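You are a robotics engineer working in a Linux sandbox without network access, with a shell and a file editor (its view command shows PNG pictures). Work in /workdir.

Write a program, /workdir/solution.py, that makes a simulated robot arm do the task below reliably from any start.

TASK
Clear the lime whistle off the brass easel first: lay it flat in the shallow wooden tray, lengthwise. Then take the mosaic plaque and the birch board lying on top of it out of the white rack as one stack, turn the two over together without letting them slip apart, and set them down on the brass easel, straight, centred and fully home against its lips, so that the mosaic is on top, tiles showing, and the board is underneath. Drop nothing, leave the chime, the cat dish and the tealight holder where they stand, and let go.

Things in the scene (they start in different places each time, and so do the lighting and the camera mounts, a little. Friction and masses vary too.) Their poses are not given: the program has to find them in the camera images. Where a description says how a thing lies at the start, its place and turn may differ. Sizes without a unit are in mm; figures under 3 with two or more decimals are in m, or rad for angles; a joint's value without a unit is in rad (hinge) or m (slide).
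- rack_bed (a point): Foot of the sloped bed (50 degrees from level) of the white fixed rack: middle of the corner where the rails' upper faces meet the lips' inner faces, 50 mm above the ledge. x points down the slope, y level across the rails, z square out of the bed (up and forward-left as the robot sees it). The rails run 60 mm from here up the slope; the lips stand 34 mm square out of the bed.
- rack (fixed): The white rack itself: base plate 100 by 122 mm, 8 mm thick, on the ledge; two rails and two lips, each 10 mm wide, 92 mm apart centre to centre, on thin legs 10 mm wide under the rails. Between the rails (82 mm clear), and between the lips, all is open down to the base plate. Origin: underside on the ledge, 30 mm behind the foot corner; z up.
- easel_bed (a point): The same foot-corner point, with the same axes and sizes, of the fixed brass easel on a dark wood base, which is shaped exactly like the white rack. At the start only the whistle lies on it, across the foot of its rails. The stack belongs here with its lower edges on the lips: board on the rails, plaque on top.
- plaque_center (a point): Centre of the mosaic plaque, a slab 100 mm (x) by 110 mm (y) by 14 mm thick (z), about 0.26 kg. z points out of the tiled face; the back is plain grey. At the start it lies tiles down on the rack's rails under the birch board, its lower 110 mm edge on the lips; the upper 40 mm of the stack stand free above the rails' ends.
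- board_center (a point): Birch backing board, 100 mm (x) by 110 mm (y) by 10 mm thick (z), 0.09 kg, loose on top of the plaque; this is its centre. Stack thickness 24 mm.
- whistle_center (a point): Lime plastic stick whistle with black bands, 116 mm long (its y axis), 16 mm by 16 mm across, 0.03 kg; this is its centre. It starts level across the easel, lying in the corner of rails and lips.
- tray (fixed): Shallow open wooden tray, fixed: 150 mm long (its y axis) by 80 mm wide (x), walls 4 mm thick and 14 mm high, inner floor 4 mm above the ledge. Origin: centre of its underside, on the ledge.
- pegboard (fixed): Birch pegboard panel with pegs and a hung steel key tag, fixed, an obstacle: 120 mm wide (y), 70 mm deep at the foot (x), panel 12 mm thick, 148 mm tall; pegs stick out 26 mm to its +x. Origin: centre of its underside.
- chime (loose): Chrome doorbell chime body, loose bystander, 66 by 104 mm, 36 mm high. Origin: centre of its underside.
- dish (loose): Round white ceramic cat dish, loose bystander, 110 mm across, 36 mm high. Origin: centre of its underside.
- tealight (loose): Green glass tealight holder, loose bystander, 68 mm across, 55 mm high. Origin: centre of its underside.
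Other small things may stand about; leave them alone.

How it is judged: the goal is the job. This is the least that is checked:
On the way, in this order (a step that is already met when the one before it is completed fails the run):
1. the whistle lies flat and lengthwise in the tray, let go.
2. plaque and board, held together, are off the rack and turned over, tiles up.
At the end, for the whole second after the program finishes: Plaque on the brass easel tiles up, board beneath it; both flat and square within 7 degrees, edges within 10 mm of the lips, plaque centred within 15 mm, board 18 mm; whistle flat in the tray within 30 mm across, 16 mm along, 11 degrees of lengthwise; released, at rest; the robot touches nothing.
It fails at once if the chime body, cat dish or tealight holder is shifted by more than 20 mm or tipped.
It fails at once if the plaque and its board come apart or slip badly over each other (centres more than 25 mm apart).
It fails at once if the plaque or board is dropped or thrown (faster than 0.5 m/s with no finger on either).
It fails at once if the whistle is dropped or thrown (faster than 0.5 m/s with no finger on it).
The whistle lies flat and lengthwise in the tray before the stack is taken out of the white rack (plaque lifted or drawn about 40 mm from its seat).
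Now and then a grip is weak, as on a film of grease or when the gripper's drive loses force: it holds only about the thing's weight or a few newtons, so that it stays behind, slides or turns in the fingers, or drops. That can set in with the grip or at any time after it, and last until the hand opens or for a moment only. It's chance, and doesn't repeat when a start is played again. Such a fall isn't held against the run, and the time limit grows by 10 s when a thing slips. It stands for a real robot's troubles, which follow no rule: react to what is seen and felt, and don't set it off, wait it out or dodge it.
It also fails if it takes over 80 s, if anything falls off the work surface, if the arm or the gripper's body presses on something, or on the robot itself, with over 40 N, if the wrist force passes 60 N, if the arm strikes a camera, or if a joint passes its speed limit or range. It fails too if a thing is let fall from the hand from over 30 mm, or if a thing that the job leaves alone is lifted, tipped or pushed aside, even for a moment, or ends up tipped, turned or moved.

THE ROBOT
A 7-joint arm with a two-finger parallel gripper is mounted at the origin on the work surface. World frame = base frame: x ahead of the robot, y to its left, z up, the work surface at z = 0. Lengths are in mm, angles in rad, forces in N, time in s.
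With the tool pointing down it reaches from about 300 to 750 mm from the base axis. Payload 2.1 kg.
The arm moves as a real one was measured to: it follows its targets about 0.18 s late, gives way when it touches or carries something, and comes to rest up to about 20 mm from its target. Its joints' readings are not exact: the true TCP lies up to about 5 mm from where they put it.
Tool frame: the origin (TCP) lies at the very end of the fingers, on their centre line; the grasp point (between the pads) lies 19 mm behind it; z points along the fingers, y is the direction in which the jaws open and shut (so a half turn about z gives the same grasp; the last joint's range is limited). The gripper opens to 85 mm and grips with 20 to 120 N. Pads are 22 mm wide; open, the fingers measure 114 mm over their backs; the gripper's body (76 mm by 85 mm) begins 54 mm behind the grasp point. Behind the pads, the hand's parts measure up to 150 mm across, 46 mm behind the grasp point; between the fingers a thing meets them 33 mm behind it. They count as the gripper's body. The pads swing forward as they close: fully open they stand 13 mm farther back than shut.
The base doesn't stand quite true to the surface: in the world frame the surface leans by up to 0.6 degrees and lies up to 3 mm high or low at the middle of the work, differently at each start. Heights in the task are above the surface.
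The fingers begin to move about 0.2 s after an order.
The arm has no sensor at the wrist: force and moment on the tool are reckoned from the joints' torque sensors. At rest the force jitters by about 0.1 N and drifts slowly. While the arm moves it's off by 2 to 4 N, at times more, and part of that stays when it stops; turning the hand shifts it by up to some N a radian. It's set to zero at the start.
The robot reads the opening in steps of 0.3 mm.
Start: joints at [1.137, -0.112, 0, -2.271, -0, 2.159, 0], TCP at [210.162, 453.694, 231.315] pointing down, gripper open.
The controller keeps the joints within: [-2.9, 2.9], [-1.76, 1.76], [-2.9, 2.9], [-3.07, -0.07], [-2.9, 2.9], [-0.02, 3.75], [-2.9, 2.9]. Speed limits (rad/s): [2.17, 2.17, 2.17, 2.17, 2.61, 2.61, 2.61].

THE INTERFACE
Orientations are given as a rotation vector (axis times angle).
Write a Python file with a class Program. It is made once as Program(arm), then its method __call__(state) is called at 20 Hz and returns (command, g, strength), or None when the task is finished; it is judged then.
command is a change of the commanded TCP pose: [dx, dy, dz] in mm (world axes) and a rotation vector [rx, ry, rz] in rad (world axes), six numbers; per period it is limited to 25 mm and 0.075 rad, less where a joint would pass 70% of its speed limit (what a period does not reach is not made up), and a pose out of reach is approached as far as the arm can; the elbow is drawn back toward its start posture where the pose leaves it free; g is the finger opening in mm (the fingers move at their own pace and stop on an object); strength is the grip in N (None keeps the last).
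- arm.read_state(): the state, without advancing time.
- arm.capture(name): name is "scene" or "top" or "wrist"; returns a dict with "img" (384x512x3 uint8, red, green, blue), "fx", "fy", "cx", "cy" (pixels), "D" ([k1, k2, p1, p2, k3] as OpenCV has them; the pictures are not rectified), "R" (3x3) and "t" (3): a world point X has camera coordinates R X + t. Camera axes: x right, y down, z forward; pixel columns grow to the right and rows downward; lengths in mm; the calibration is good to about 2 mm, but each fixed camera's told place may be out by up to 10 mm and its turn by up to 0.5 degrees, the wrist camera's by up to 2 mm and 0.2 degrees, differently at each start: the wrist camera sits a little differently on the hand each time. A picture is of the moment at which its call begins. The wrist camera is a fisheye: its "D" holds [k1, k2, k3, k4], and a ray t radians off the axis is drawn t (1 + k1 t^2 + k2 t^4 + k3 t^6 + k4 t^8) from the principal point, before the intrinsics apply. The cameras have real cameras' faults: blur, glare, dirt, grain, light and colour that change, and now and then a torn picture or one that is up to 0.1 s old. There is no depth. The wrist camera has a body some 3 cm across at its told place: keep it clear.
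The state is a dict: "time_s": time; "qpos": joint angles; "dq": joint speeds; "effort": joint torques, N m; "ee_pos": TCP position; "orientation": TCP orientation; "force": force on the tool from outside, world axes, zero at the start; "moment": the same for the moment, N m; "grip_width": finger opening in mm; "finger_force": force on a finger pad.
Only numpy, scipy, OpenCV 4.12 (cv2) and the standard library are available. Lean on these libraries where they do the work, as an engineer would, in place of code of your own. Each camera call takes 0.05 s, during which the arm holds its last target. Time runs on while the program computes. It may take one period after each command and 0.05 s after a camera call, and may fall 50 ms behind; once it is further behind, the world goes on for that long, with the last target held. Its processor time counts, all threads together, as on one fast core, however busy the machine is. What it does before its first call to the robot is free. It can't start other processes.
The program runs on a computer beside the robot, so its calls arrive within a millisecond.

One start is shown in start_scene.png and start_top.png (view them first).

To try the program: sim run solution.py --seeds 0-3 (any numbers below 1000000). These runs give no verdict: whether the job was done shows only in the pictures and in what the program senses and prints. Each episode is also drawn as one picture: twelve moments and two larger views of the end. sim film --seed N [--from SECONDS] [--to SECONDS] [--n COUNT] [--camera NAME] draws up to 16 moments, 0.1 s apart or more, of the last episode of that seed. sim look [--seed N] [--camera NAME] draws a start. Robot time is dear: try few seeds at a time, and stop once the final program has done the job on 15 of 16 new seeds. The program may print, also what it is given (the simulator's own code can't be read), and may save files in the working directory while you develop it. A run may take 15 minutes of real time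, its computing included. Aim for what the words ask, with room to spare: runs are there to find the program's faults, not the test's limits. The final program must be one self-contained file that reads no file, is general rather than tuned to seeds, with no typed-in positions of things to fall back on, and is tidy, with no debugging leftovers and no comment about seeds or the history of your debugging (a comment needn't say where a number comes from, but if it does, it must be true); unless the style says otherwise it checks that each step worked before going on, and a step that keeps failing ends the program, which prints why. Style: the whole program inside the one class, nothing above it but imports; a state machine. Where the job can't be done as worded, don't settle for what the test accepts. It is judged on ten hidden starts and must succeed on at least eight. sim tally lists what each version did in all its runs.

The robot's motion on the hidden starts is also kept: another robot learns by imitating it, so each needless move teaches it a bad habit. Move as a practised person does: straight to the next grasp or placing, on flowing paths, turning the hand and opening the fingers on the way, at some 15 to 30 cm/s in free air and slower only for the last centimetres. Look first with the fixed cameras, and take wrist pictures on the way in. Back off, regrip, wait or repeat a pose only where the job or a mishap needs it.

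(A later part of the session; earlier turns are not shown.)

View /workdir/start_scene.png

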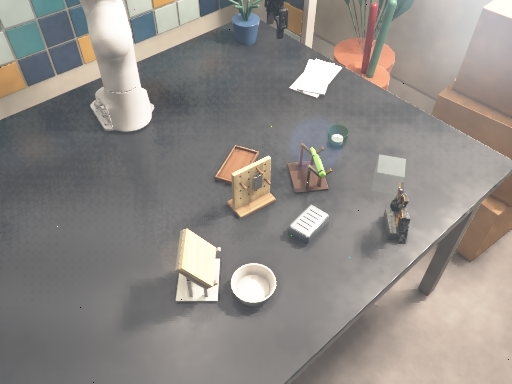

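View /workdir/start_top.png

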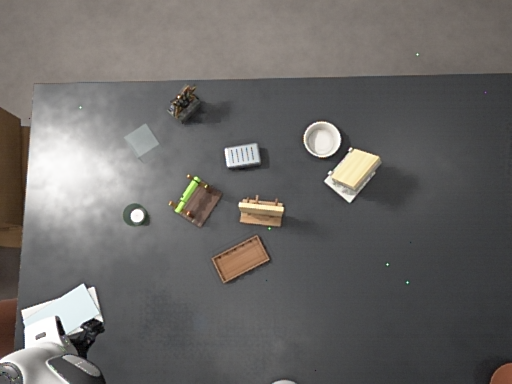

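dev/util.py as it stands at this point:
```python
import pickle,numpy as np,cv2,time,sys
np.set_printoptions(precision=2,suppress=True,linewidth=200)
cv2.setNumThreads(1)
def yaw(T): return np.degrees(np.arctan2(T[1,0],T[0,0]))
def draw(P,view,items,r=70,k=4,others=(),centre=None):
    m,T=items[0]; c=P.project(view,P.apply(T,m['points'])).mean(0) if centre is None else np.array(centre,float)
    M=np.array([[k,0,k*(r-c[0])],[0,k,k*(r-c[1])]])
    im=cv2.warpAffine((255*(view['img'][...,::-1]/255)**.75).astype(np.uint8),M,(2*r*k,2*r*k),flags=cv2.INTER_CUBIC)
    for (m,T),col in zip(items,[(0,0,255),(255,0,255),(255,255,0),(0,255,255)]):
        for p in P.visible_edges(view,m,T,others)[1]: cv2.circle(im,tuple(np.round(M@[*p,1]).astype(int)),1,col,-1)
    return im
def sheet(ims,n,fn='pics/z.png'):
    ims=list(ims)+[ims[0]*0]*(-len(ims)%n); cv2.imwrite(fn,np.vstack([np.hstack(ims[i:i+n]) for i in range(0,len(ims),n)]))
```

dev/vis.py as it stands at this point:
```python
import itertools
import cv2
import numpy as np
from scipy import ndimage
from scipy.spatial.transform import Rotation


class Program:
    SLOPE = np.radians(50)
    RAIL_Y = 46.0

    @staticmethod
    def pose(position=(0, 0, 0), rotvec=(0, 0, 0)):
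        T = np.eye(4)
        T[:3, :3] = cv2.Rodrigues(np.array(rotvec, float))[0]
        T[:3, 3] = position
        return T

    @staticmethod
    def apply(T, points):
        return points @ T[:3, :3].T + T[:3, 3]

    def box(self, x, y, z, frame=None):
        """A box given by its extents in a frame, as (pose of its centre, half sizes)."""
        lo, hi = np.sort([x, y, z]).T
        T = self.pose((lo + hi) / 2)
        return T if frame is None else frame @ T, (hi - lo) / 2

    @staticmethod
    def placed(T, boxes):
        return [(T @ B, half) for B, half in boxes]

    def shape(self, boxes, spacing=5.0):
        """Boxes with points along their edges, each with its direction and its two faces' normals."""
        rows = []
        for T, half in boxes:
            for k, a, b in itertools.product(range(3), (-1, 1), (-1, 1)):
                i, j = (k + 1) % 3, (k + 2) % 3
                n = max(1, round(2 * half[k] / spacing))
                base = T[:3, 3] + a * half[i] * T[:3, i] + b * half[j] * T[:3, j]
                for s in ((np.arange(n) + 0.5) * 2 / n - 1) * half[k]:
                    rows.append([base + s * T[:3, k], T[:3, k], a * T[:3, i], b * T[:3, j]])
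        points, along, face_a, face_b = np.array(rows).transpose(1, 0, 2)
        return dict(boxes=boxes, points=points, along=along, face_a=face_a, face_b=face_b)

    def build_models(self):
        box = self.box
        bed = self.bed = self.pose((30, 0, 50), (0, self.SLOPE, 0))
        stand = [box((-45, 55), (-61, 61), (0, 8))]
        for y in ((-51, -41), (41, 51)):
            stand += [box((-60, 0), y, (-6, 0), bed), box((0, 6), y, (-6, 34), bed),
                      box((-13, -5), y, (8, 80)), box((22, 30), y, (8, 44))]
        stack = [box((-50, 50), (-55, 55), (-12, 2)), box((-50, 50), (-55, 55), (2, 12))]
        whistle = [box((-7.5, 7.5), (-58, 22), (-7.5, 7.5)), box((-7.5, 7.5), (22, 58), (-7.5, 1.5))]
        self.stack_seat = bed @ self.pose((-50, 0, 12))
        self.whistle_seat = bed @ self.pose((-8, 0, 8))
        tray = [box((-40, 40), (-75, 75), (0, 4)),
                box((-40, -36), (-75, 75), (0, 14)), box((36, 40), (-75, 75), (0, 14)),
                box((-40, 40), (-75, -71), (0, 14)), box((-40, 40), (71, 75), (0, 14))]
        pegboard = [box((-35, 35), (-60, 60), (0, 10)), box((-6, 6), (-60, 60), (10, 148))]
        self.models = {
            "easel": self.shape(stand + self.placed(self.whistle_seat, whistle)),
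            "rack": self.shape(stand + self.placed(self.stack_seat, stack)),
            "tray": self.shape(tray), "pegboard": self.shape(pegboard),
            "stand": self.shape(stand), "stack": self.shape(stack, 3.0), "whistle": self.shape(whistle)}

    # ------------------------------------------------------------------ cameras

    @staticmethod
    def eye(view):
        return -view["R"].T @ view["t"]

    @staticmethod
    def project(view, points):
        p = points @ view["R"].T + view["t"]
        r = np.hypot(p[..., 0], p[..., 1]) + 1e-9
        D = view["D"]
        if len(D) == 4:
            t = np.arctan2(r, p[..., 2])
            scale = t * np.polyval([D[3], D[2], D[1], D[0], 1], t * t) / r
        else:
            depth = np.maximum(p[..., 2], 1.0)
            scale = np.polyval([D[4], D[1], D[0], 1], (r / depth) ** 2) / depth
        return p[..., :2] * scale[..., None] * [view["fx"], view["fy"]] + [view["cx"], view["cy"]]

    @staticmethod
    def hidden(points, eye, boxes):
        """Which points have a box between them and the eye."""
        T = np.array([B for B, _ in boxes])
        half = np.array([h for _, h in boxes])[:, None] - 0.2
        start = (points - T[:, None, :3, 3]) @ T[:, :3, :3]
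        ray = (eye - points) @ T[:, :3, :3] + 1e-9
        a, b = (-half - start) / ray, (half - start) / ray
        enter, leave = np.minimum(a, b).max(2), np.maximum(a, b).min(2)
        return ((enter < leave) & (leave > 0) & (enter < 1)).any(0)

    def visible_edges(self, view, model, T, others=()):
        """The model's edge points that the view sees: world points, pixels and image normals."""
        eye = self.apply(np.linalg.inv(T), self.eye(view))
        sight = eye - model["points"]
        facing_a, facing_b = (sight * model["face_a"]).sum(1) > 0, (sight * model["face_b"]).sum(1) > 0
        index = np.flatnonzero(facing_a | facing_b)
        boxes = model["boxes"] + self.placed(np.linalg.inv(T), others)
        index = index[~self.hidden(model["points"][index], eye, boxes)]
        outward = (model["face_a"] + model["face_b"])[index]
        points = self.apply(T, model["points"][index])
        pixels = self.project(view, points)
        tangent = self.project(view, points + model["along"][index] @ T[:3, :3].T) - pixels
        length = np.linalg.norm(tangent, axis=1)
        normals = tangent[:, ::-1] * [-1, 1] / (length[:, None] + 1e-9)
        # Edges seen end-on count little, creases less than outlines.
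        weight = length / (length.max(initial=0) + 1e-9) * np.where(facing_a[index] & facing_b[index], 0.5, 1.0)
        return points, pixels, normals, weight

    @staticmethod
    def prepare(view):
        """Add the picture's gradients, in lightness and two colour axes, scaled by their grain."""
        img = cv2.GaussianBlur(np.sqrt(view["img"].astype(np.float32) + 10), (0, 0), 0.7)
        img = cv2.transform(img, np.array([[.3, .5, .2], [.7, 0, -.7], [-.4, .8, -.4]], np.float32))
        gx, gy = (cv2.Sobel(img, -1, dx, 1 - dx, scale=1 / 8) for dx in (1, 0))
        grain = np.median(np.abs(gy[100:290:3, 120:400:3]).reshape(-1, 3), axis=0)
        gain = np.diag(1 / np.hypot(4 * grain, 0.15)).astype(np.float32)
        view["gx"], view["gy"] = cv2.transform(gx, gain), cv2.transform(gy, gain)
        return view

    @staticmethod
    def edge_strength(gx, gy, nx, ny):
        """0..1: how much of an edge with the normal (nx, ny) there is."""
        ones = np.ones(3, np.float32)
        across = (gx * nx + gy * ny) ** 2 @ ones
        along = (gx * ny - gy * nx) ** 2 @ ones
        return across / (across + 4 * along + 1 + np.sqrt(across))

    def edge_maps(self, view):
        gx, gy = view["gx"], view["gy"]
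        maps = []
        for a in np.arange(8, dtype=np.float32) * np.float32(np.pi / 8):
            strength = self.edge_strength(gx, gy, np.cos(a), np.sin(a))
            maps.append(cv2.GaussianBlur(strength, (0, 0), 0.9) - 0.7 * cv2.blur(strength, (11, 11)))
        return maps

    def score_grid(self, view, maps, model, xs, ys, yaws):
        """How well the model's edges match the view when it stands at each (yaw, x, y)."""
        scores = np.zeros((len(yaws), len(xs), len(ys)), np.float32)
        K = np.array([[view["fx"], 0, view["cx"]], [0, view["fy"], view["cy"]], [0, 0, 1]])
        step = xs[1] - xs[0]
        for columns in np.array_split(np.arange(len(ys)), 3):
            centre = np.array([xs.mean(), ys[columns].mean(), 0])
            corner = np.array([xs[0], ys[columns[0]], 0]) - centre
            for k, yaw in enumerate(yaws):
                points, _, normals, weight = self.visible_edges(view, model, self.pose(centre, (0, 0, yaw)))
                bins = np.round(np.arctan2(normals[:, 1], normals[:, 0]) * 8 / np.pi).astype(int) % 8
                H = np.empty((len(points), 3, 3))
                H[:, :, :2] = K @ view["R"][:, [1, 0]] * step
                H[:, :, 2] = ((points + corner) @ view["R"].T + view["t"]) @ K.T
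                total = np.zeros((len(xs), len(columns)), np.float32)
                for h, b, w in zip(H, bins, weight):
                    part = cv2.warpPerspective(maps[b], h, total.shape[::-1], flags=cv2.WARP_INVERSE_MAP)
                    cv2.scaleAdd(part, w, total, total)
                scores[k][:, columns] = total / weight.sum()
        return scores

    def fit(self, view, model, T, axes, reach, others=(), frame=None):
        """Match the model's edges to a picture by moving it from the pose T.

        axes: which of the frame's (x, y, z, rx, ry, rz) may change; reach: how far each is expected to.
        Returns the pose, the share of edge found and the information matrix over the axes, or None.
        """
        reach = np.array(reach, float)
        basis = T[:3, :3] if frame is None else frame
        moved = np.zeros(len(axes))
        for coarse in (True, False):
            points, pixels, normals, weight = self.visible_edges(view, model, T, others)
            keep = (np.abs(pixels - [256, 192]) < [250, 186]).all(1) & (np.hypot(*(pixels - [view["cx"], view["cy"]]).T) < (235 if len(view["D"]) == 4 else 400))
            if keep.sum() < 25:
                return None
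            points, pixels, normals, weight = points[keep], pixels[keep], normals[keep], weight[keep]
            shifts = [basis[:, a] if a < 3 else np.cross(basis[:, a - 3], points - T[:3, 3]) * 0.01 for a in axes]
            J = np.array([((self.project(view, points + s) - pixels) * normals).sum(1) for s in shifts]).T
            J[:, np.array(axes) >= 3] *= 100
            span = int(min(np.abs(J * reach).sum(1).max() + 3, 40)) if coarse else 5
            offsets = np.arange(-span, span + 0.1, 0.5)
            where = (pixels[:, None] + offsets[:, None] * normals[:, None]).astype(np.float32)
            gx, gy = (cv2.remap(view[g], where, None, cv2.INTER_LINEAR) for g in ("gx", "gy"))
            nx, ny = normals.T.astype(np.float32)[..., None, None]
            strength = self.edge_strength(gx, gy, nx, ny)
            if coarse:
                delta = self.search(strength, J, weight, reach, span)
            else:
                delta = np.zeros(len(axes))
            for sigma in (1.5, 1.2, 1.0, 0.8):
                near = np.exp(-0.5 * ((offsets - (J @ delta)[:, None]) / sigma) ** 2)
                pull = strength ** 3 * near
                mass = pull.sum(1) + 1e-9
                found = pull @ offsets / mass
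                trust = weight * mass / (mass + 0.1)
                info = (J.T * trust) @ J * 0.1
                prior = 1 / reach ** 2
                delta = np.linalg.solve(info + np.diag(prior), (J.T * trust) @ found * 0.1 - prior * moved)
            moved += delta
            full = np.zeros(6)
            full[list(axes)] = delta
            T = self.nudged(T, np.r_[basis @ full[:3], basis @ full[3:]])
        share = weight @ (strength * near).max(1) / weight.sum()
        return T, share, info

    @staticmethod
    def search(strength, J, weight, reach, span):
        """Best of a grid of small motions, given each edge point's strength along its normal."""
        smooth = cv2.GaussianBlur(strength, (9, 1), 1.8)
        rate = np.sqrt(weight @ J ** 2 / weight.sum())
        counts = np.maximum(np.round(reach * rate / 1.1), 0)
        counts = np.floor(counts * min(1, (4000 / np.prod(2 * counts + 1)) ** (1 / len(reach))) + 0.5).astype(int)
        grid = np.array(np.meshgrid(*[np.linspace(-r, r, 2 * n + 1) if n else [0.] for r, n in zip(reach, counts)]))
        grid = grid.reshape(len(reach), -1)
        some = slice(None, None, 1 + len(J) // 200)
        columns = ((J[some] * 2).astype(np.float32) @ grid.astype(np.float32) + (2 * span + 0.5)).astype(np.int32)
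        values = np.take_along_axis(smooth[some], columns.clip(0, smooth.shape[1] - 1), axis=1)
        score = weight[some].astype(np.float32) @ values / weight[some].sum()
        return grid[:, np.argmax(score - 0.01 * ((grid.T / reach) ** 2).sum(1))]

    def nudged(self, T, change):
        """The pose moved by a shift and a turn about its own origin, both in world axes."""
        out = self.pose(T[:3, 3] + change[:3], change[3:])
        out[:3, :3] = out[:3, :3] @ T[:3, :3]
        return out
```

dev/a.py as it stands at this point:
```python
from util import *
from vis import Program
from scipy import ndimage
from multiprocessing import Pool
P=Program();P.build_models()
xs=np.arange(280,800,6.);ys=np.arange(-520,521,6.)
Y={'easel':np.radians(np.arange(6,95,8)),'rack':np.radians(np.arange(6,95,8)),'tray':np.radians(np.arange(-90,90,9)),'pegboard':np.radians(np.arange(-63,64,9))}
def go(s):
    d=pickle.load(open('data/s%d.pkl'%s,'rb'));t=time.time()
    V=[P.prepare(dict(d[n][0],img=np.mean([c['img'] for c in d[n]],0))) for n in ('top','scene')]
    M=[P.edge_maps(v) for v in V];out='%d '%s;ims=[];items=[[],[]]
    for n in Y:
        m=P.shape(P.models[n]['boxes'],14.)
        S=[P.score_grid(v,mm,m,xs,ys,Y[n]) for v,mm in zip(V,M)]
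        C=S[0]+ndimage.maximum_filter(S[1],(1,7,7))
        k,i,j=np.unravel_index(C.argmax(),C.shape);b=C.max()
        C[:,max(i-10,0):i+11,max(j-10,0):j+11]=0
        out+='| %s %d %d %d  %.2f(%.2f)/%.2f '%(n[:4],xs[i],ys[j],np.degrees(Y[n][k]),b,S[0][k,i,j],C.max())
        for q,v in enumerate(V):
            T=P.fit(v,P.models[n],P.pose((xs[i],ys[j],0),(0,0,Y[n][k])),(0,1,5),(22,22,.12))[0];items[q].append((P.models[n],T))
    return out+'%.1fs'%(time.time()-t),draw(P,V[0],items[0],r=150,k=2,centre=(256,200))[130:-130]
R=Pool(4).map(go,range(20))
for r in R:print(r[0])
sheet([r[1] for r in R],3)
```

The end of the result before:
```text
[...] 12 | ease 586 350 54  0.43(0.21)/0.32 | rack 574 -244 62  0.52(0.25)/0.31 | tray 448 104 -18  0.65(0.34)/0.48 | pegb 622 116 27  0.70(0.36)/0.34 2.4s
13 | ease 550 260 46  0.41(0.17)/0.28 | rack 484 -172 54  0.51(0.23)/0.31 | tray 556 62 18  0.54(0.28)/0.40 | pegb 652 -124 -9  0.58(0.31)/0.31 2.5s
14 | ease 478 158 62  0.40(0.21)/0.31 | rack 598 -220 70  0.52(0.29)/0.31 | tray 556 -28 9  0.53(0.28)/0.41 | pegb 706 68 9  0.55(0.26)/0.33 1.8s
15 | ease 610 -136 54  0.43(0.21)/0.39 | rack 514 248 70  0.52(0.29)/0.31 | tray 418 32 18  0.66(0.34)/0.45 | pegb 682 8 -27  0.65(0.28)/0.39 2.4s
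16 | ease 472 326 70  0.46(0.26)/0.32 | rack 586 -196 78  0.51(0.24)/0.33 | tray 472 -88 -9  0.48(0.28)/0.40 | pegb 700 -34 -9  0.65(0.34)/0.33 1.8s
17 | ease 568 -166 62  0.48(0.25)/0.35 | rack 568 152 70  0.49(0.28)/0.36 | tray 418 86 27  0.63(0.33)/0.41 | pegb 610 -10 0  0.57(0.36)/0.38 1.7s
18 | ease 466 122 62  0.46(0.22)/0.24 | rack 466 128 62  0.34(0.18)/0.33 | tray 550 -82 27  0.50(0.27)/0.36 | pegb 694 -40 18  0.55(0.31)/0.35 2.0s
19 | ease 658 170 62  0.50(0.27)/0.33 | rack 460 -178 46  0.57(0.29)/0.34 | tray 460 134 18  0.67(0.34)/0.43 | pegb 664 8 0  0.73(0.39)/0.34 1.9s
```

```bash
cd /workdir; python3 - <<'E'
s=open('dev/vis.py').read()
a=s.index("    def edge_maps");b=s.index("    def fit(")
s=s[:a]+'''    @staticmethod
    def colour_maps(view):
        """0..1 maps of how lime, how red and how yellow each pixel is against the table."""
        img = cv2.GaussianBlur(np.sqrt(view["img"].astype(np.float32) + 10), (0, 0), 1.0)
        img /= np.median(img[100:290:3, 120:400:3] / img[100:290:3, 120:400:3].mean(2, keepdims=True), axis=(0, 1))
        r, g, b = cv2.split(img)
        return [np.clip(m, 0, 1) for m in (np.minimum(2 * (g - r), (g - b) / 2.5), (r - g) / 1.2, (r - b) / 1.5)]

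    def feature_maps(self, view):
        """Edge strength for eight directions, less its local mean, then the colour maps."""
        maps = []
        for a in np.arange(8, dtype=np.float32) * np.float32(np.pi / 8):
            strength = self.edge_strength(view["gx"], view["gy"], np.cos(a), np.sin(a))
            maps.append(cv2.GaussianBlur(strength, (0, 0), 1.0) - 0.7 * cv2.blur(strength, (11, 11)))
        return maps + self.colour_maps(view)

    def score_grid(self, view, maps, name, xs, ys, yaws):
        """How well a thing's edges and colours match the view when it stands at each (yaw, x, y)."""
        scores = np.zeros((len(yaws), len(xs), len(ys)), np.float32)
        K = np.array([[view["fx"], 0, view["cx"]], [0, view["fy"], view["cy"]], [0, 0, 1]])
        paint = self.paint[name]
        for columns in np.array_split(np.arange(len(ys)), 3):
            centre = np.array([xs.mean(), ys[columns].mean(), 0])
            corner = np.array([xs[0], ys[columns[0]], 0]) - centre
            for k, yaw in enumerate(yaws):
                T = self.pose(centre, (0, 0, yaw))
                points, _, normals, weight = self.visible_edges(view, self.sketches[name], T)
                layers = np.round(np.arctan2(normals[:, 1], normals[:, 0]) * 8 / np.pi).astype(int) % 8
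                points = np.vstack([points, self.apply(T, paint[:, :3])])
                layers = np.r_[layers, 8 + paint[:, 3].astype(int)]
                weight = np.r_[weight / weight.sum(), paint[:, 4]]
                # Sliding over the table moves each model point through the picture by a homography.
                H = np.empty((len(points), 3, 3))
                H[:, :, :2] = K @ view["R"][:, [1, 0]] * (xs[1] - xs[0])
                H[:, :, 2] = ((points + corner) @ view["R"].T + view["t"]) @ K.T
                total = np.zeros((len(xs), len(columns)), np.float32)
                for h, layer, w in zip(H, layers, weight):
                    part = cv2.warpPerspective(maps[layer], h, total.shape[::-1],
                                               flags=cv2.WARP_INVERSE_MAP | cv2.INTER_NEAREST)
                    cv2.scaleAdd(part, w, total, total)
                scores[k][:, columns] = total
        return scores

    def find_things(self, views):
        """Poses and match scores of the fixed things, from the top and the scene camera's views."""
        xs, ys = np.arange(280, 800, 7.0), np.arange(-520, 520, 7.0)
        maps = [self.feature_maps(view) for view in views]
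        options = []
        for name, (low, high) in self.YAW_RANGES.items():
            yaws = np.radians(np.arange(low, high + 1, 10))
            grids = [self.score_grid(view, m, name, xs, ys, yaws) for view, m in zip(views, maps)]
            # The two cameras' calibrations disagree by up to a few cells.
            total = grids[0] + ndimage.maximum_filter(grids[1], (1, 5, 5))
            options.append([])
            for _ in range(3):
                k, i, j = np.unravel_index(total.argmax(), total.shape)
                options[-1].append((total[k, i, j], xs[i], ys[j], yaws[k]))
                total[:, max(i - 9, 0):i + 10, max(j - 9, 0):j + 10] = -1
        self.options = options
        layouts = np.array(list(itertools.product(*options)))
        merit = [layout[:, 0].sum() - (pdist(layout[:, 1:3]) < 100).sum() for layout in layouts]
        found = {}
        for name, (score, x, y, yaw) in zip(self.YAW_RANGES, layouts[np.argmax(merit)]):
            T = self.pose((x, y, 0), (0, 0, yaw))
            fits = [self.fit(view, self.models[name], T, (0, 1, 5), (reach, reach, 0.12))
                    for view, reach in zip(views, (10, 24))]
            changes = [(self.difference(f[0], T), f[1] ** 2) for f in fits if f]
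            if changes:
                T = self.nudged(T, np.average([c for c, _ in changes], 0, [w for _, w in changes]))
            found[name] = T, score
        return found

    @staticmethod
    def difference(A, B):
        """Shift and turn, in world axes, that take the pose B to A."""
        return np.r_[A[:3, 3] - B[:3, 3], Rotation.from_matrix(A[:3, :3] @ B[:3, :3].T).as_rotvec()]

'''+s[b:]
s=s.replace("    RAIL_Y = 46.0\n",'    YAW_RANGES = {"easel": (0, 90), "rack": (0, 90), "tray": (-90, 80), "pegboard": (-60, 60)}\n')
s=s.replace("from scipy.spatial.tr","from scipy.spatial.distance import pdist\nfrom scipy.spatial.tr")
s=s.replace('''"whistle": self.shape(whistle)}
''','''"whistle": self.shape(whistle)}
        self.sketches = {name: self.shape(self.models[name]["boxes"], 16.0) for name in self.YAW_RANGES}
        # Rows of (x, y, z, colour map, weight): where each thing should, or should not, show a colour.
        lime, red, yellow = range(3)
        on_whistle = self.apply(self.whistle_seat, np.outer([-45, -30, -15, 0, 15, 40], [0, 1, 0]))
        on_board = self.apply(self.stack_seat, np.array(list(itertools.product((-30, 30), (-35, 0, 35), (12,)))))
        self.paint = {
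            "easel": [(*p, lime, 0.025) for p in on_whistle],
            "rack": [(*p, yellow, 0.012) for p in on_board] + [(*p, lime, -0.025) for p in on_whistle],
            "tray": [(x, y, 6, red, 0.015) for x in (-25, 25) for y in (-60, -20, 20, 60)],
            "pegboard": [(0, y, z, yellow, 0.012) for y in (-45, 0, 45) for z in (20, 130)]}
        self.paint = {name: np.array(rows) for name, rows in self.paint.items()}
''')
open('dev/vis.py','w').write(s)
E
cat > dev/a.py <<'E'
from util import *
from vis import Program
from multiprocessing import Pool
P=Program();P.build_models()
def go(s):
    d=pickle.load(open('data/s%d.pkl'%s,'rb'));t=time.time()
    V=[P.prepare(dict(d[n][0],img=np.mean([c['img'] for c in d[n]],0))) for n in ('top','scene')]
    F=P.find_things(V);out='%d '%s
    for (n,(T,sc)),o in zip(F.items(),P.options):
        out+='| %s %d %d %d  %.2f (%.2f %.2f) '%(n[:4],T[0,3],T[1,3],yaw(T),sc,o[0][0],o[1][0])
    return out+'%.1fs'%(time.time()-t),draw(P,V[0],[(P.sketches[n],T) for n,(T,_) in F.items()],r=150,k=2,centre=(256,200))[130:-130],F
R=Pool(4).map(go,range(20))
for r in R:print(r[0])
sheet([r[1] for r in R],3)
pickle.dump([r[2] for r in R],open('data/layouts.pkl','wb'))
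E
OMP_NUM_THREADS=1 python3 dev/a.py
```

View /workdir/pics/z.png

```text
0 | ease 488 -110 65  0.61 (0.61 0.28) | rack 517 306 39  0.43 (0.43 0.34) | tray 416 125 9  0.73 (0.73 0.45) | pegb 684 -24 7  0.55 (0.55 0.43) 1.5s
1 | ease 491 332 58  0.69 (0.69 0.26) | rack 513 -333 65  0.61 (0.61 0.34) | tray 522 96 27  0.74 (0.74 0.59) | pegb 602 -88 -1  0.72 (0.72 0.38) 1.7s
2 | ease 475 -152 49  0.75 (0.75 0.30) | rack 453 296 45  0.52 (0.52 0.45) | tray 542 109 -3  0.74 (0.74 0.48) | pegb 678 1 -3  0.73 (0.73 0.46) 1.5s
3 | ease 645 173 52  0.74 (0.74 0.30) | rack 477 -179 54  0.56 (0.56 0.37) | tray 433 8 23  0.77 (0.77 0.51) | pegb 704 20 12  0.71 (0.71 0.43) 1.6s
4 | ease 461 -124 52  0.63 (0.63 0.36) | rack 589 333 77  0.61 (0.61 0.38) | tray 448 61 2  0.82 (0.82 0.53) | pegb 624 116 2  0.74 (0.74 0.43) 1.2s
5 | ease 473 339 49  0.63 (0.63 0.29) | rack 597 -236 42  0.62 (0.62 0.35) | tray 517 -10 12  0.78 (0.78 0.56) | pegb 714 -42 20  0.75 (0.75 0.43) 1.1s
6 | ease 665 -227 57  0.64 (0.64 0.36) | rack 532 278 79  0.58 (0.58 0.29) | tray 438 -93 17  0.70 (0.70 0.42) | pegb 572 -70 -16  0.60 (0.60 0.38) 1.4s
7 | ease 580 339 68  0.74 (0.74 0.38) | rack 524 -279 59  0.64 (0.64 0.34) | tray 400 123 -18  0.81 (0.81 0.54) | pegb 690 -103 -10  0.81 (0.81 0.42) 1.1s
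8 | ease 549 -244 57  0.71 (0.71 0.34) | rack 610 144 61  0.63 (0.63 0.29) | tray 459 34 -19  0.80 (0.80 0.56) | pegb 655 -98 -17  0.76 (0.76 0.46) 1.5s
9 | ease 618 157 69  0.55 (0.55 0.30) | rack 464 -214 39  0.37 (0.37 0.34) | tray 460 63 22  0.70 (0.70 0.47) | pegb 720 -28 16  0.53 (0.53 0.39) 1.6s
10 | ease 610 -328 67  0.74 (0.74 0.33) | rack 642 216 49  0.65 (0.65 0.35) | tray 517 110 4  0.74 (0.74 0.48) | pegb 676 -79 -17  0.65 (0.65 0.49) 1.2s
11 | ease 472 -81 52  0.50 (0.50 0.26) | rack 596 107 18  0.55 (0.55 0.31) | tray 400 96 -2  0.73 (0.73 0.45) | pegb 657 -124 12  0.56 (0.56 0.41) 1.1s
12 | ease 587 342 51  0.77 (0.77 0.31) | rack 575 -246 60  0.62 (0.62 0.35) | tray 454 97 -17  0.86 (0.86 0.57) | pegb 625 113 28  0.75 (0.75 0.44) 1.5s
13 | ease 543 251 48  0.74 (0.74 0.33) | rack 479 -174 50  0.59 (0.59 0.35) | tray 552 57 16  0.72 (0.72 0.55) | pegb 647 -126 -6  0.68 (0.68 0.40) 1.6s
14 | ease 479 155 66  0.68 (0.68 0.33) | rack 597 -220 71  0.62 (0.62 0.38) | tray 556 -30 12  0.77 (0.77 0.48) | pegb 700 68 10  0.69 (0.69 0.43) 1.1s
15 | ease 612 -135 56  0.71 (0.71 0.37) | rack 516 245 70  0.61 (0.61 0.32) | tray 422 30 17  0.85 (0.85 0.51) | pegb 680 3 -24  0.72 (0.72 0.44) 1.1s
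16 | ease 477 332 68  0.72 (0.72 0.29) | rack 589 -183 77  0.57 (0.57 0.34) | tray 476 -80 -12  0.67 (0.67 0.50) | pegb 705 -26 -7  0.72 (0.72 0.39) 1.4s
17 | ease 573 -169 62  0.68 (0.68 0.33) | rack 571 150 69  0.49 (0.49 0.37) | tray 427 78 25  0.74 (0.74 0.50) | pegb 615 -11 -4  0.68 (0.68 0.45) 1.1s
18 | ease 472 123 61  0.60 (0.60 0.27) | rack 664 -246 42  0.45 (0.45 0.36) | tray 552 -81 24  0.62 (0.62 0.51) | pegb 695 -38 21  0.66 (0.66 0.46) 1.6s
19 | ease 649 167 61  0.72 (0.72 0.34) | rack 451 -179 47  0.52 (0.52 0.43) | tray 455 128 18  0.86 (0.86 0.53) | pegb 655 7 -1  0.75 (0.75 0.45) 1.6s
```

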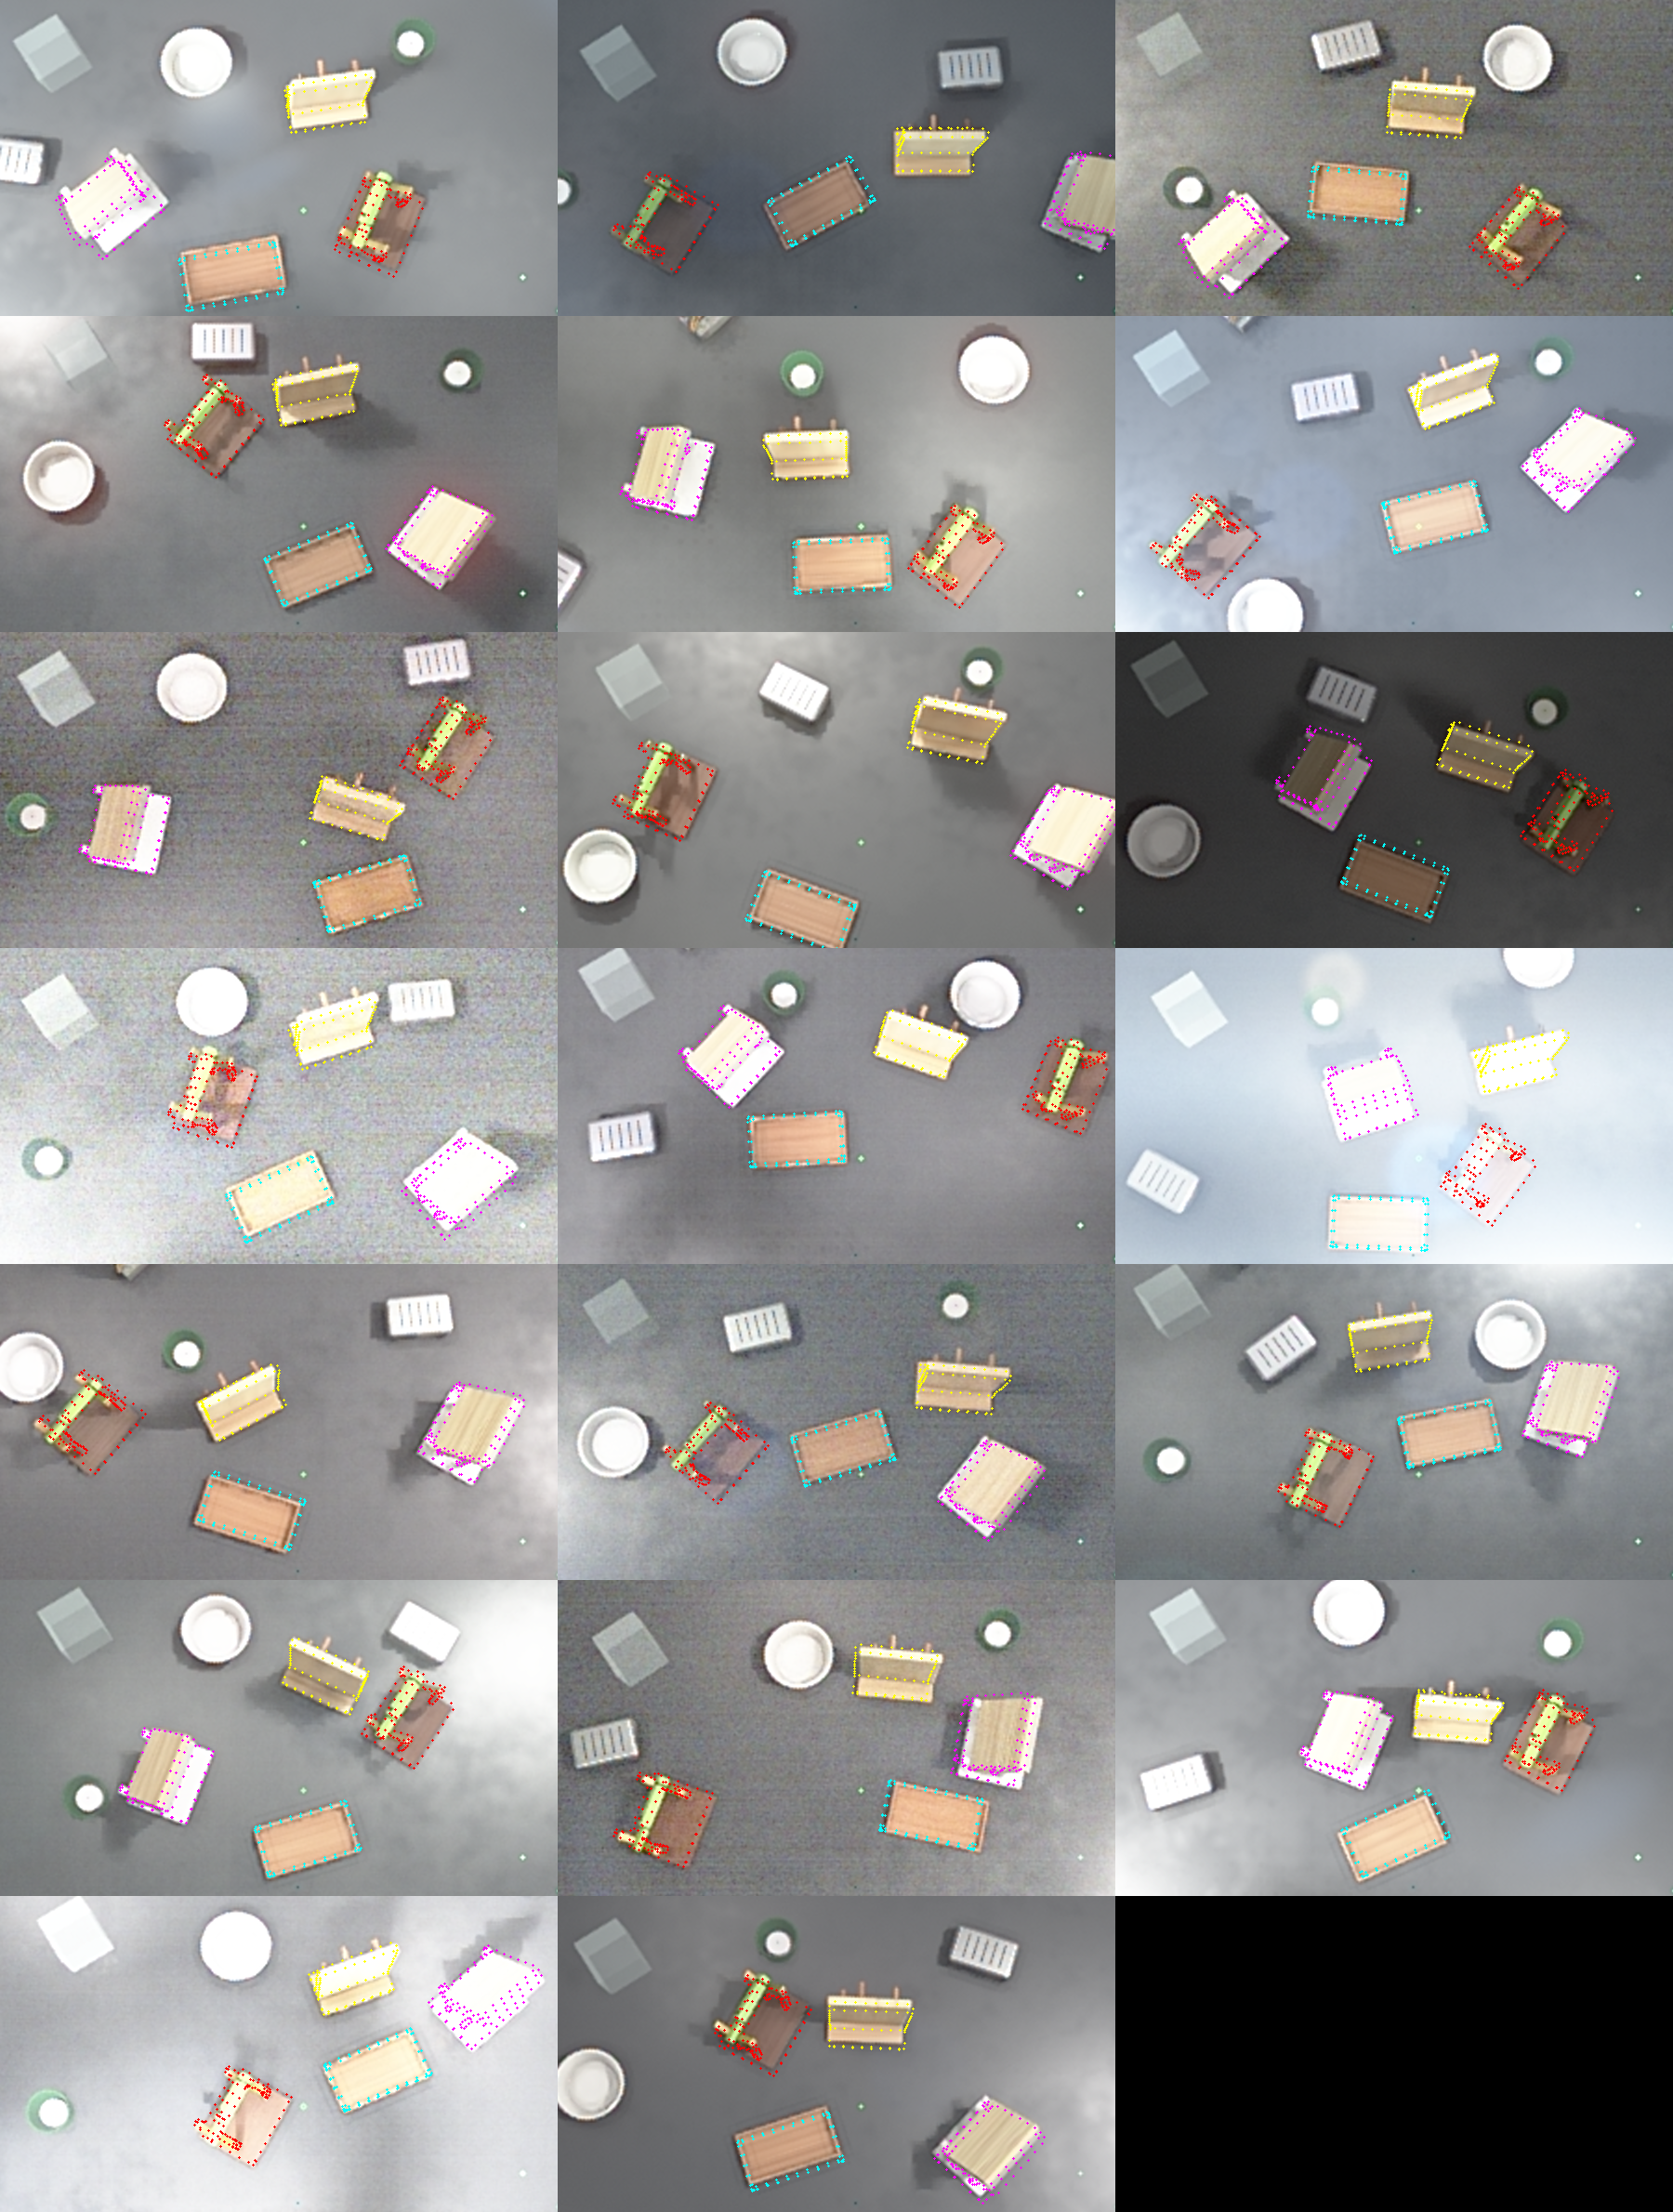

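```bash
cd /workdir; cat > dev/a.py <<'E'
from util import *
from vis import Program
P=Program()
log,pics=pickle.load(open('data/expl.pkl','rb'))
DH=list(zip([0,0,0,82.5,-82.5,0,88],[333,0,316,0,384,0,280.4],np.array([0,-1,1,1,-1,1,1])*np.pi/2))
def fk(q):
    T=np.eye(4);F=[]
    for (a,d,al),x in zip(DH,q):
        ca,sa,ct,s=np.cos(al),np.sin(al),np.cos(x),np.sin(x)
        T=T@np.array([[ct,-s,0,a],[s*ca,ct*ca,-sa,-sa*d],[s*sa,ct*sa,ca,ca*d],[0,0,0,1]]);F.append(T)
    F=np.array(F);return T,np.vstack([np.cross(F[:,:3,2],T[:3,3]-F[:,:3,3]).T,F[:,:3,2].T])
q0=np.array([1.137,-0.112,0,-2.271,0,2.159,0])
for (a,_,_),(b,_,_) in list(zip(log[::4],log[4::4]))[::2]:
    q=(a['qpos']+b['qpos'])/2;J=fk(q)[1];n=np.linalg.svd(J)[2][-1];n*=np.sign(n[2])
    print('%.1f'%a['time_s'],q,n,'v %.3f'%(n@(b['qpos']-a['qpos'])/(b['time_s']-a['time_s'])),'post %.2f  q3 %.2f'%(n@(q0-q),-n[2]*q[2]))
t=np.array([l[0]['time_s'] for l in log]);Pp=np.array([l[0]['ee_pos'] for l in log]);Cm=np.array([l[1] for l in log])
from scipy.optimize import nnls
ds=np.arange(.025,.6,.05)
A=np.stack([Cm[np.clip(np.searchsorted(t,t-d,'right'),0,len(t)-1)] for d in ds],-1)
print(nnls((A[6:]-A[:-6]).reshape(-1,len(ds)),(Pp[6:]-Pp[:-6]).ravel()))
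E
python3 dev/a.py
```

```text
0.0 [ 1.14 -0.11 -0.   -2.27  0.    2.16 -0.  ] [-0.71  0.    0.7   0.    0.09 -0.   -0.07] v -0.000 post 0.00  q3 0.00
0.4 [ 1.12 -0.11 -0.03 -2.28  0.02  2.19 -0.  ] [-0.71  0.    0.7   0.    0.09 -0.   -0.07] v 0.009 post 0.00  q3 0.02
0.8 [ 1.04 -0.11 -0.11 -2.35  0.13  2.31 -0.  ] [-0.7   0.01  0.7   0.    0.11 -0.01 -0.08] v 0.020 post -0.00  q3 0.08
1.2 [ 0.95 -0.12 -0.22 -2.41  0.35  2.45 -0.05] [-0.7   0.02  0.7   0.01  0.12 -0.03 -0.09] v 0.054 post -0.02  q3 0.15
1.6 [ 0.86 -0.07 -0.31 -2.42  0.69  2.54 -0.17] [-0.71  0.02  0.7   0.01  0.07 -0.03 -0.05] v 0.132 post -0.02  q3 0.22
2.0 [ 0.76  0.04 -0.34 -2.36  1.    2.56 -0.26] [-0.7  -0.01  0.71 -0.   -0.03  0.02  0.02] v 0.159 post 0.00  q3 0.24
2.4 [ 0.67  0.12 -0.32 -2.3   1.16  2.56 -0.28] [-0.69 -0.03  0.71 -0.01 -0.09  0.07  0.04] v 0.204 post -0.01  q3 0.23
2.8 [ 0.61  0.14 -0.27 -2.28  1.18  2.56 -0.28] [-0.69 -0.03  0.71 -0.01 -0.09  0.08  0.04] v 0.181 post -0.08  q3 0.19
3.2 [ 0.55  0.14 -0.22 -2.28  1.18  2.56 -0.28] [-0.69 -0.02  0.71 -0.01 -0.09  0.08  0.04] v 0.149 post -0.15  q3 0.15
3.6 [ 0.52  0.16 -0.16 -2.27  1.2   2.57 -0.29] [-0.69 -0.02  0.71 -0.01 -0.1   0.09  0.05] v 0.145 post -0.20  q3 0.12
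4.0 [ 0.5   0.27 -0.09 -2.2   1.29  2.62 -0.34] [-0.67 -0.02  0.71 -0.02 -0.16  0.15  0.06] v 0.135 post -0.19  q3 0.06
4.5 [ 0.47  0.36 -0.03 -2.14  1.33  2.65 -0.37] [-0.65 -0.01  0.7  -0.02 -0.21  0.2   0.07] v 0.127 post -0.19  q3 0.02
4.8 [ 0.44  0.37  0.   -2.13  1.33  2.66 -0.37] [-0.65 -0.    0.7  -0.02 -0.22  0.2   0.07] v 0.105 post -0.24  q3 -0.00
5.3 [ 0.42  0.37  0.03 -2.13  1.31  2.67 -0.37] [-0.65  0.    0.7  -0.02 -0.22  0.2   0.08] v 0.064 post -0.27  q3 -0.02
5.7 [ 0.45  0.38 -0.   -2.08  0.98  2.68 -0.07] [-0.63 -0.01  0.67 -0.04 -0.32  0.17  0.17] v 0.249 post -0.18  q3 0.00
6.1 [ 0.6   0.45 -0.15 -1.9   0.49  2.51  0.43] [-0.59 -0.04  0.64 -0.03 -0.42  0.11  0.25] v 0.164 post -0.13  q3 0.09
6.5 [ 0.66  0.58 -0.21 -1.61  0.23  2.23  0.68] [-0.54 -0.07  0.65 -0.02 -0.46  0.06  0.26] v 0.145 post -0.14  q3 0.14
6.9 [ 0.66  0.66 -0.21 -1.46  0.16  2.13  0.74] [-0.51 -0.07  0.66 -0.01 -0.48  0.05  0.26] v 0.050 post -0.15  q3 0.14
7.3 [ 0.64  0.67 -0.19 -1.45  0.14  2.12  0.75] [-0.51 -0.06  0.66 -0.01 -0.48  0.04  0.26] v 0.120 post -0.20  q3 0.12
7.8 [ 0.61  0.67 -0.15 -1.45  0.11  2.12  0.75] [-0.51 -0.05  0.66 -0.01 -0.48  0.03  0.26] v 0.140 post -0.26  q3 0.10
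8.2 [ 0.57  0.63 -0.09 -1.45  0.06  2.09  0.52] [-0.52 -0.03  0.68 -0.   -0.46  0.02  0.25] v 0.044 post -0.32  q3 0.06
8.6 [ 0.51  0.55 -0.   -1.46  0.01  2.02  0.07] [-0.55 -0.    0.7  -0.   -0.4   0.    0.22] v -0.016 post -0.35  q3 0.00
8.9 [ 0.46  0.46  0.06 -1.47 -0.01  1.95 -0.38] [-0.57  0.02  0.72  0.   -0.35 -0.    0.19] v -0.054 post -0.37  q3 -0.04
9.3 [ 0.45  0.42  0.08 -1.48 -0.02  1.91 -0.64] [-0.58  0.02  0.73  0.   -0.32 -0.    0.18] v -0.040 post -0.37  q3 -0.06
9.8 [ 0.45  0.42  0.08 -1.48 -0.02  1.91 -0.67] [-0.59  0.02  0.73  0.   -0.31 -0.    0.18] v -0.002 post -0.36  q3 -0.06
10.2 [ 0.45  0.42  0.08 -1.48 -0.02  1.91 -0.67] [-0.59  0.02  0.73  0.   -0.31 -0.    0.18] v -0.004 post -0.36  q3 -0.06
10.6 [ 0.45  0.38  0.06 -1.56 -0.01  1.94 -0.63] [-0.6   0.01  0.72  0.   -0.29 -0.    0.17] v -0.038 post -0.37  q3 -0.05
11.0 [ 0.44  0.26  0.01 -1.84  0.04  2.1  -0.42] [-0.66  0.    0.71 -0.   -0.21  0.01  0.14] v -0.031 post -0.40  q3 -0.01
11.4 [ 0.42  0.12 -0.03 -2.19  0.12  2.32 -0.14] [-0.7  -0.    0.71 -0.   -0.11  0.01  0.08] v 0.037 post -0.45  q3 0.02
11.8 [ 0.38  0.01 -0.06 -2.49  0.21  2.54  0.1 ] [-0.71 -0.    0.71 -0.   -0.01  0.    0.01] v 0.035 post -0.49  q3 0.04
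12.2 [ 0.35 -0.04 -0.08 -2.68  0.31  2.7   0.23] [-0.7   0.    0.71  0.    0.06 -0.01 -0.04] v 0.016 post -0.50  q3 0.06
12.6 [ 0.34 -0.05 -0.09 -2.73  0.34  2.74  0.26] [-0.7   0.    0.71  0.    0.08 -0.01 -0.06] v -0.001 post -0.50  q3 0.06
13.0 [ 0.34 -0.05 -0.09 -2.73  0.34  2.74  0.26] [-0.7   0.    0.71  0.01  0.08 -0.01 -0.06] v 0.002 post -0.50  q3 0.06
13.4 [ 0.33 -0.06 -0.09 -2.73  0.34  2.74  0.26] [-0.69  0.01  0.71  0.01  0.1  -0.01 -0.07] v 0.059 post -0.51  q3 0.06
13.8 [ 0.23 -0.14 -0.14 -2.69  0.26  2.62  0.23] [-0.68  0.02  0.7   0.01  0.18 -0.02 -0.13] v 0.058 post -0.51  q3 0.10
14.2 [ 0.11 -0.19 -0.23 -2.55  0.19  2.4   0.11] [-0.68  0.03  0.69  0.01  0.2  -0.02 -0.14] v 0.093 post -0.55  q3 0.16
14.7 [ 0.03 -0.19 -0.28 -2.4   0.17  2.25  0.02] [-0.7   0.04  0.68  0.01  0.17 -0.02 -0.13] v 0.109 post -0.61  q3 0.19
15.1 [-0.   -0.17 -0.27 -2.36  0.17  2.22 -0.  ] [-0.7   0.03  0.69  0.01  0.15 -0.02 -0.11] v 0.089 post -0.64  q3 0.18
15.4 [-0.03 -0.17 -0.24 -2.36  0.17  2.22 -0.  ] [-0.7   0.03  0.69  0.01  0.15 -0.02 -0.11] v 0.092 post -0.68  q3 0.16
15.9 [-0.08 -0.16 -0.24 -2.35  0.21  2.22 -0.06] [-0.7   0.03  0.69  0.01  0.14 -0.02 -0.1 ] v 0.186 post -0.72  q3 0.16
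16.3 [-0.21 -0.06 -0.33 -2.24  0.41  2.13 -0.34] [-0.71  0.01  0.7   0.    0.05 -0.02 -0.03] v 0.197 post -0.76  q3 0.23
16.7 [-0.43  0.17 -0.38 -2.    0.63  1.9  -0.59] [-0.68 -0.05  0.72 -0.01 -0.12  0.06  0.08] v 0.230 post -0.63  q3 0.28
17.1 [-0.62  0.36 -0.33 -1.77  0.73  1.73 -0.67] [-0.62 -0.08  0.72 -0.02 -0.22  0.14  0.13] v 0.307 post -0.50  q3 0.24
17.5 [-0.7   0.39 -0.25 -1.73  0.73  1.72 -0.67] [-0.62 -0.06  0.72 -0.03 -0.23  0.14  0.13] v 0.237 post -0.59  q3 0.18
17.9 [-0.77  0.39 -0.18 -1.72  0.72  1.72 -0.67] [-0.62 -0.05  0.72 -0.02 -0.23  0.14  0.13] v 0.188 post -0.70  q3 0.13
18.4 [-0.8   0.39 -0.11 -1.74  0.71  1.76 -0.67] [-0.62 -0.03  0.72 -0.02 -0.23  0.14  0.13] v 0.190 post -0.79  q3 0.08
18.8 [-0.81  0.41 -0.04 -1.8   0.71  1.86 -0.67] [-0.62 -0.01  0.71 -0.03 -0.25  0.14  0.14] v 0.159 post -0.85  q3 0.03
19.1 [-0.83  0.42  0.01 -1.83  0.71  1.9  -0.67] [-0.62 -0.    0.71 -0.03 -0.25  0.14  0.14] v 0.120 post -0.91  q3 -0.01
19.6 [-0.87  0.42  0.04 -1.83  0.71  1.9  -0.67] [-0.62  0.    0.71 -0.03 -0.26  0.14  0.14] v 0.102 post -0.96  q3 -0.03
(array([0.01, 0.  , 0.  , 0.  , 0.99, 0.  , 0.  , 0.  , 0.  , 0.  , 0.  , 0.  ]), 72.96581491120462)
```

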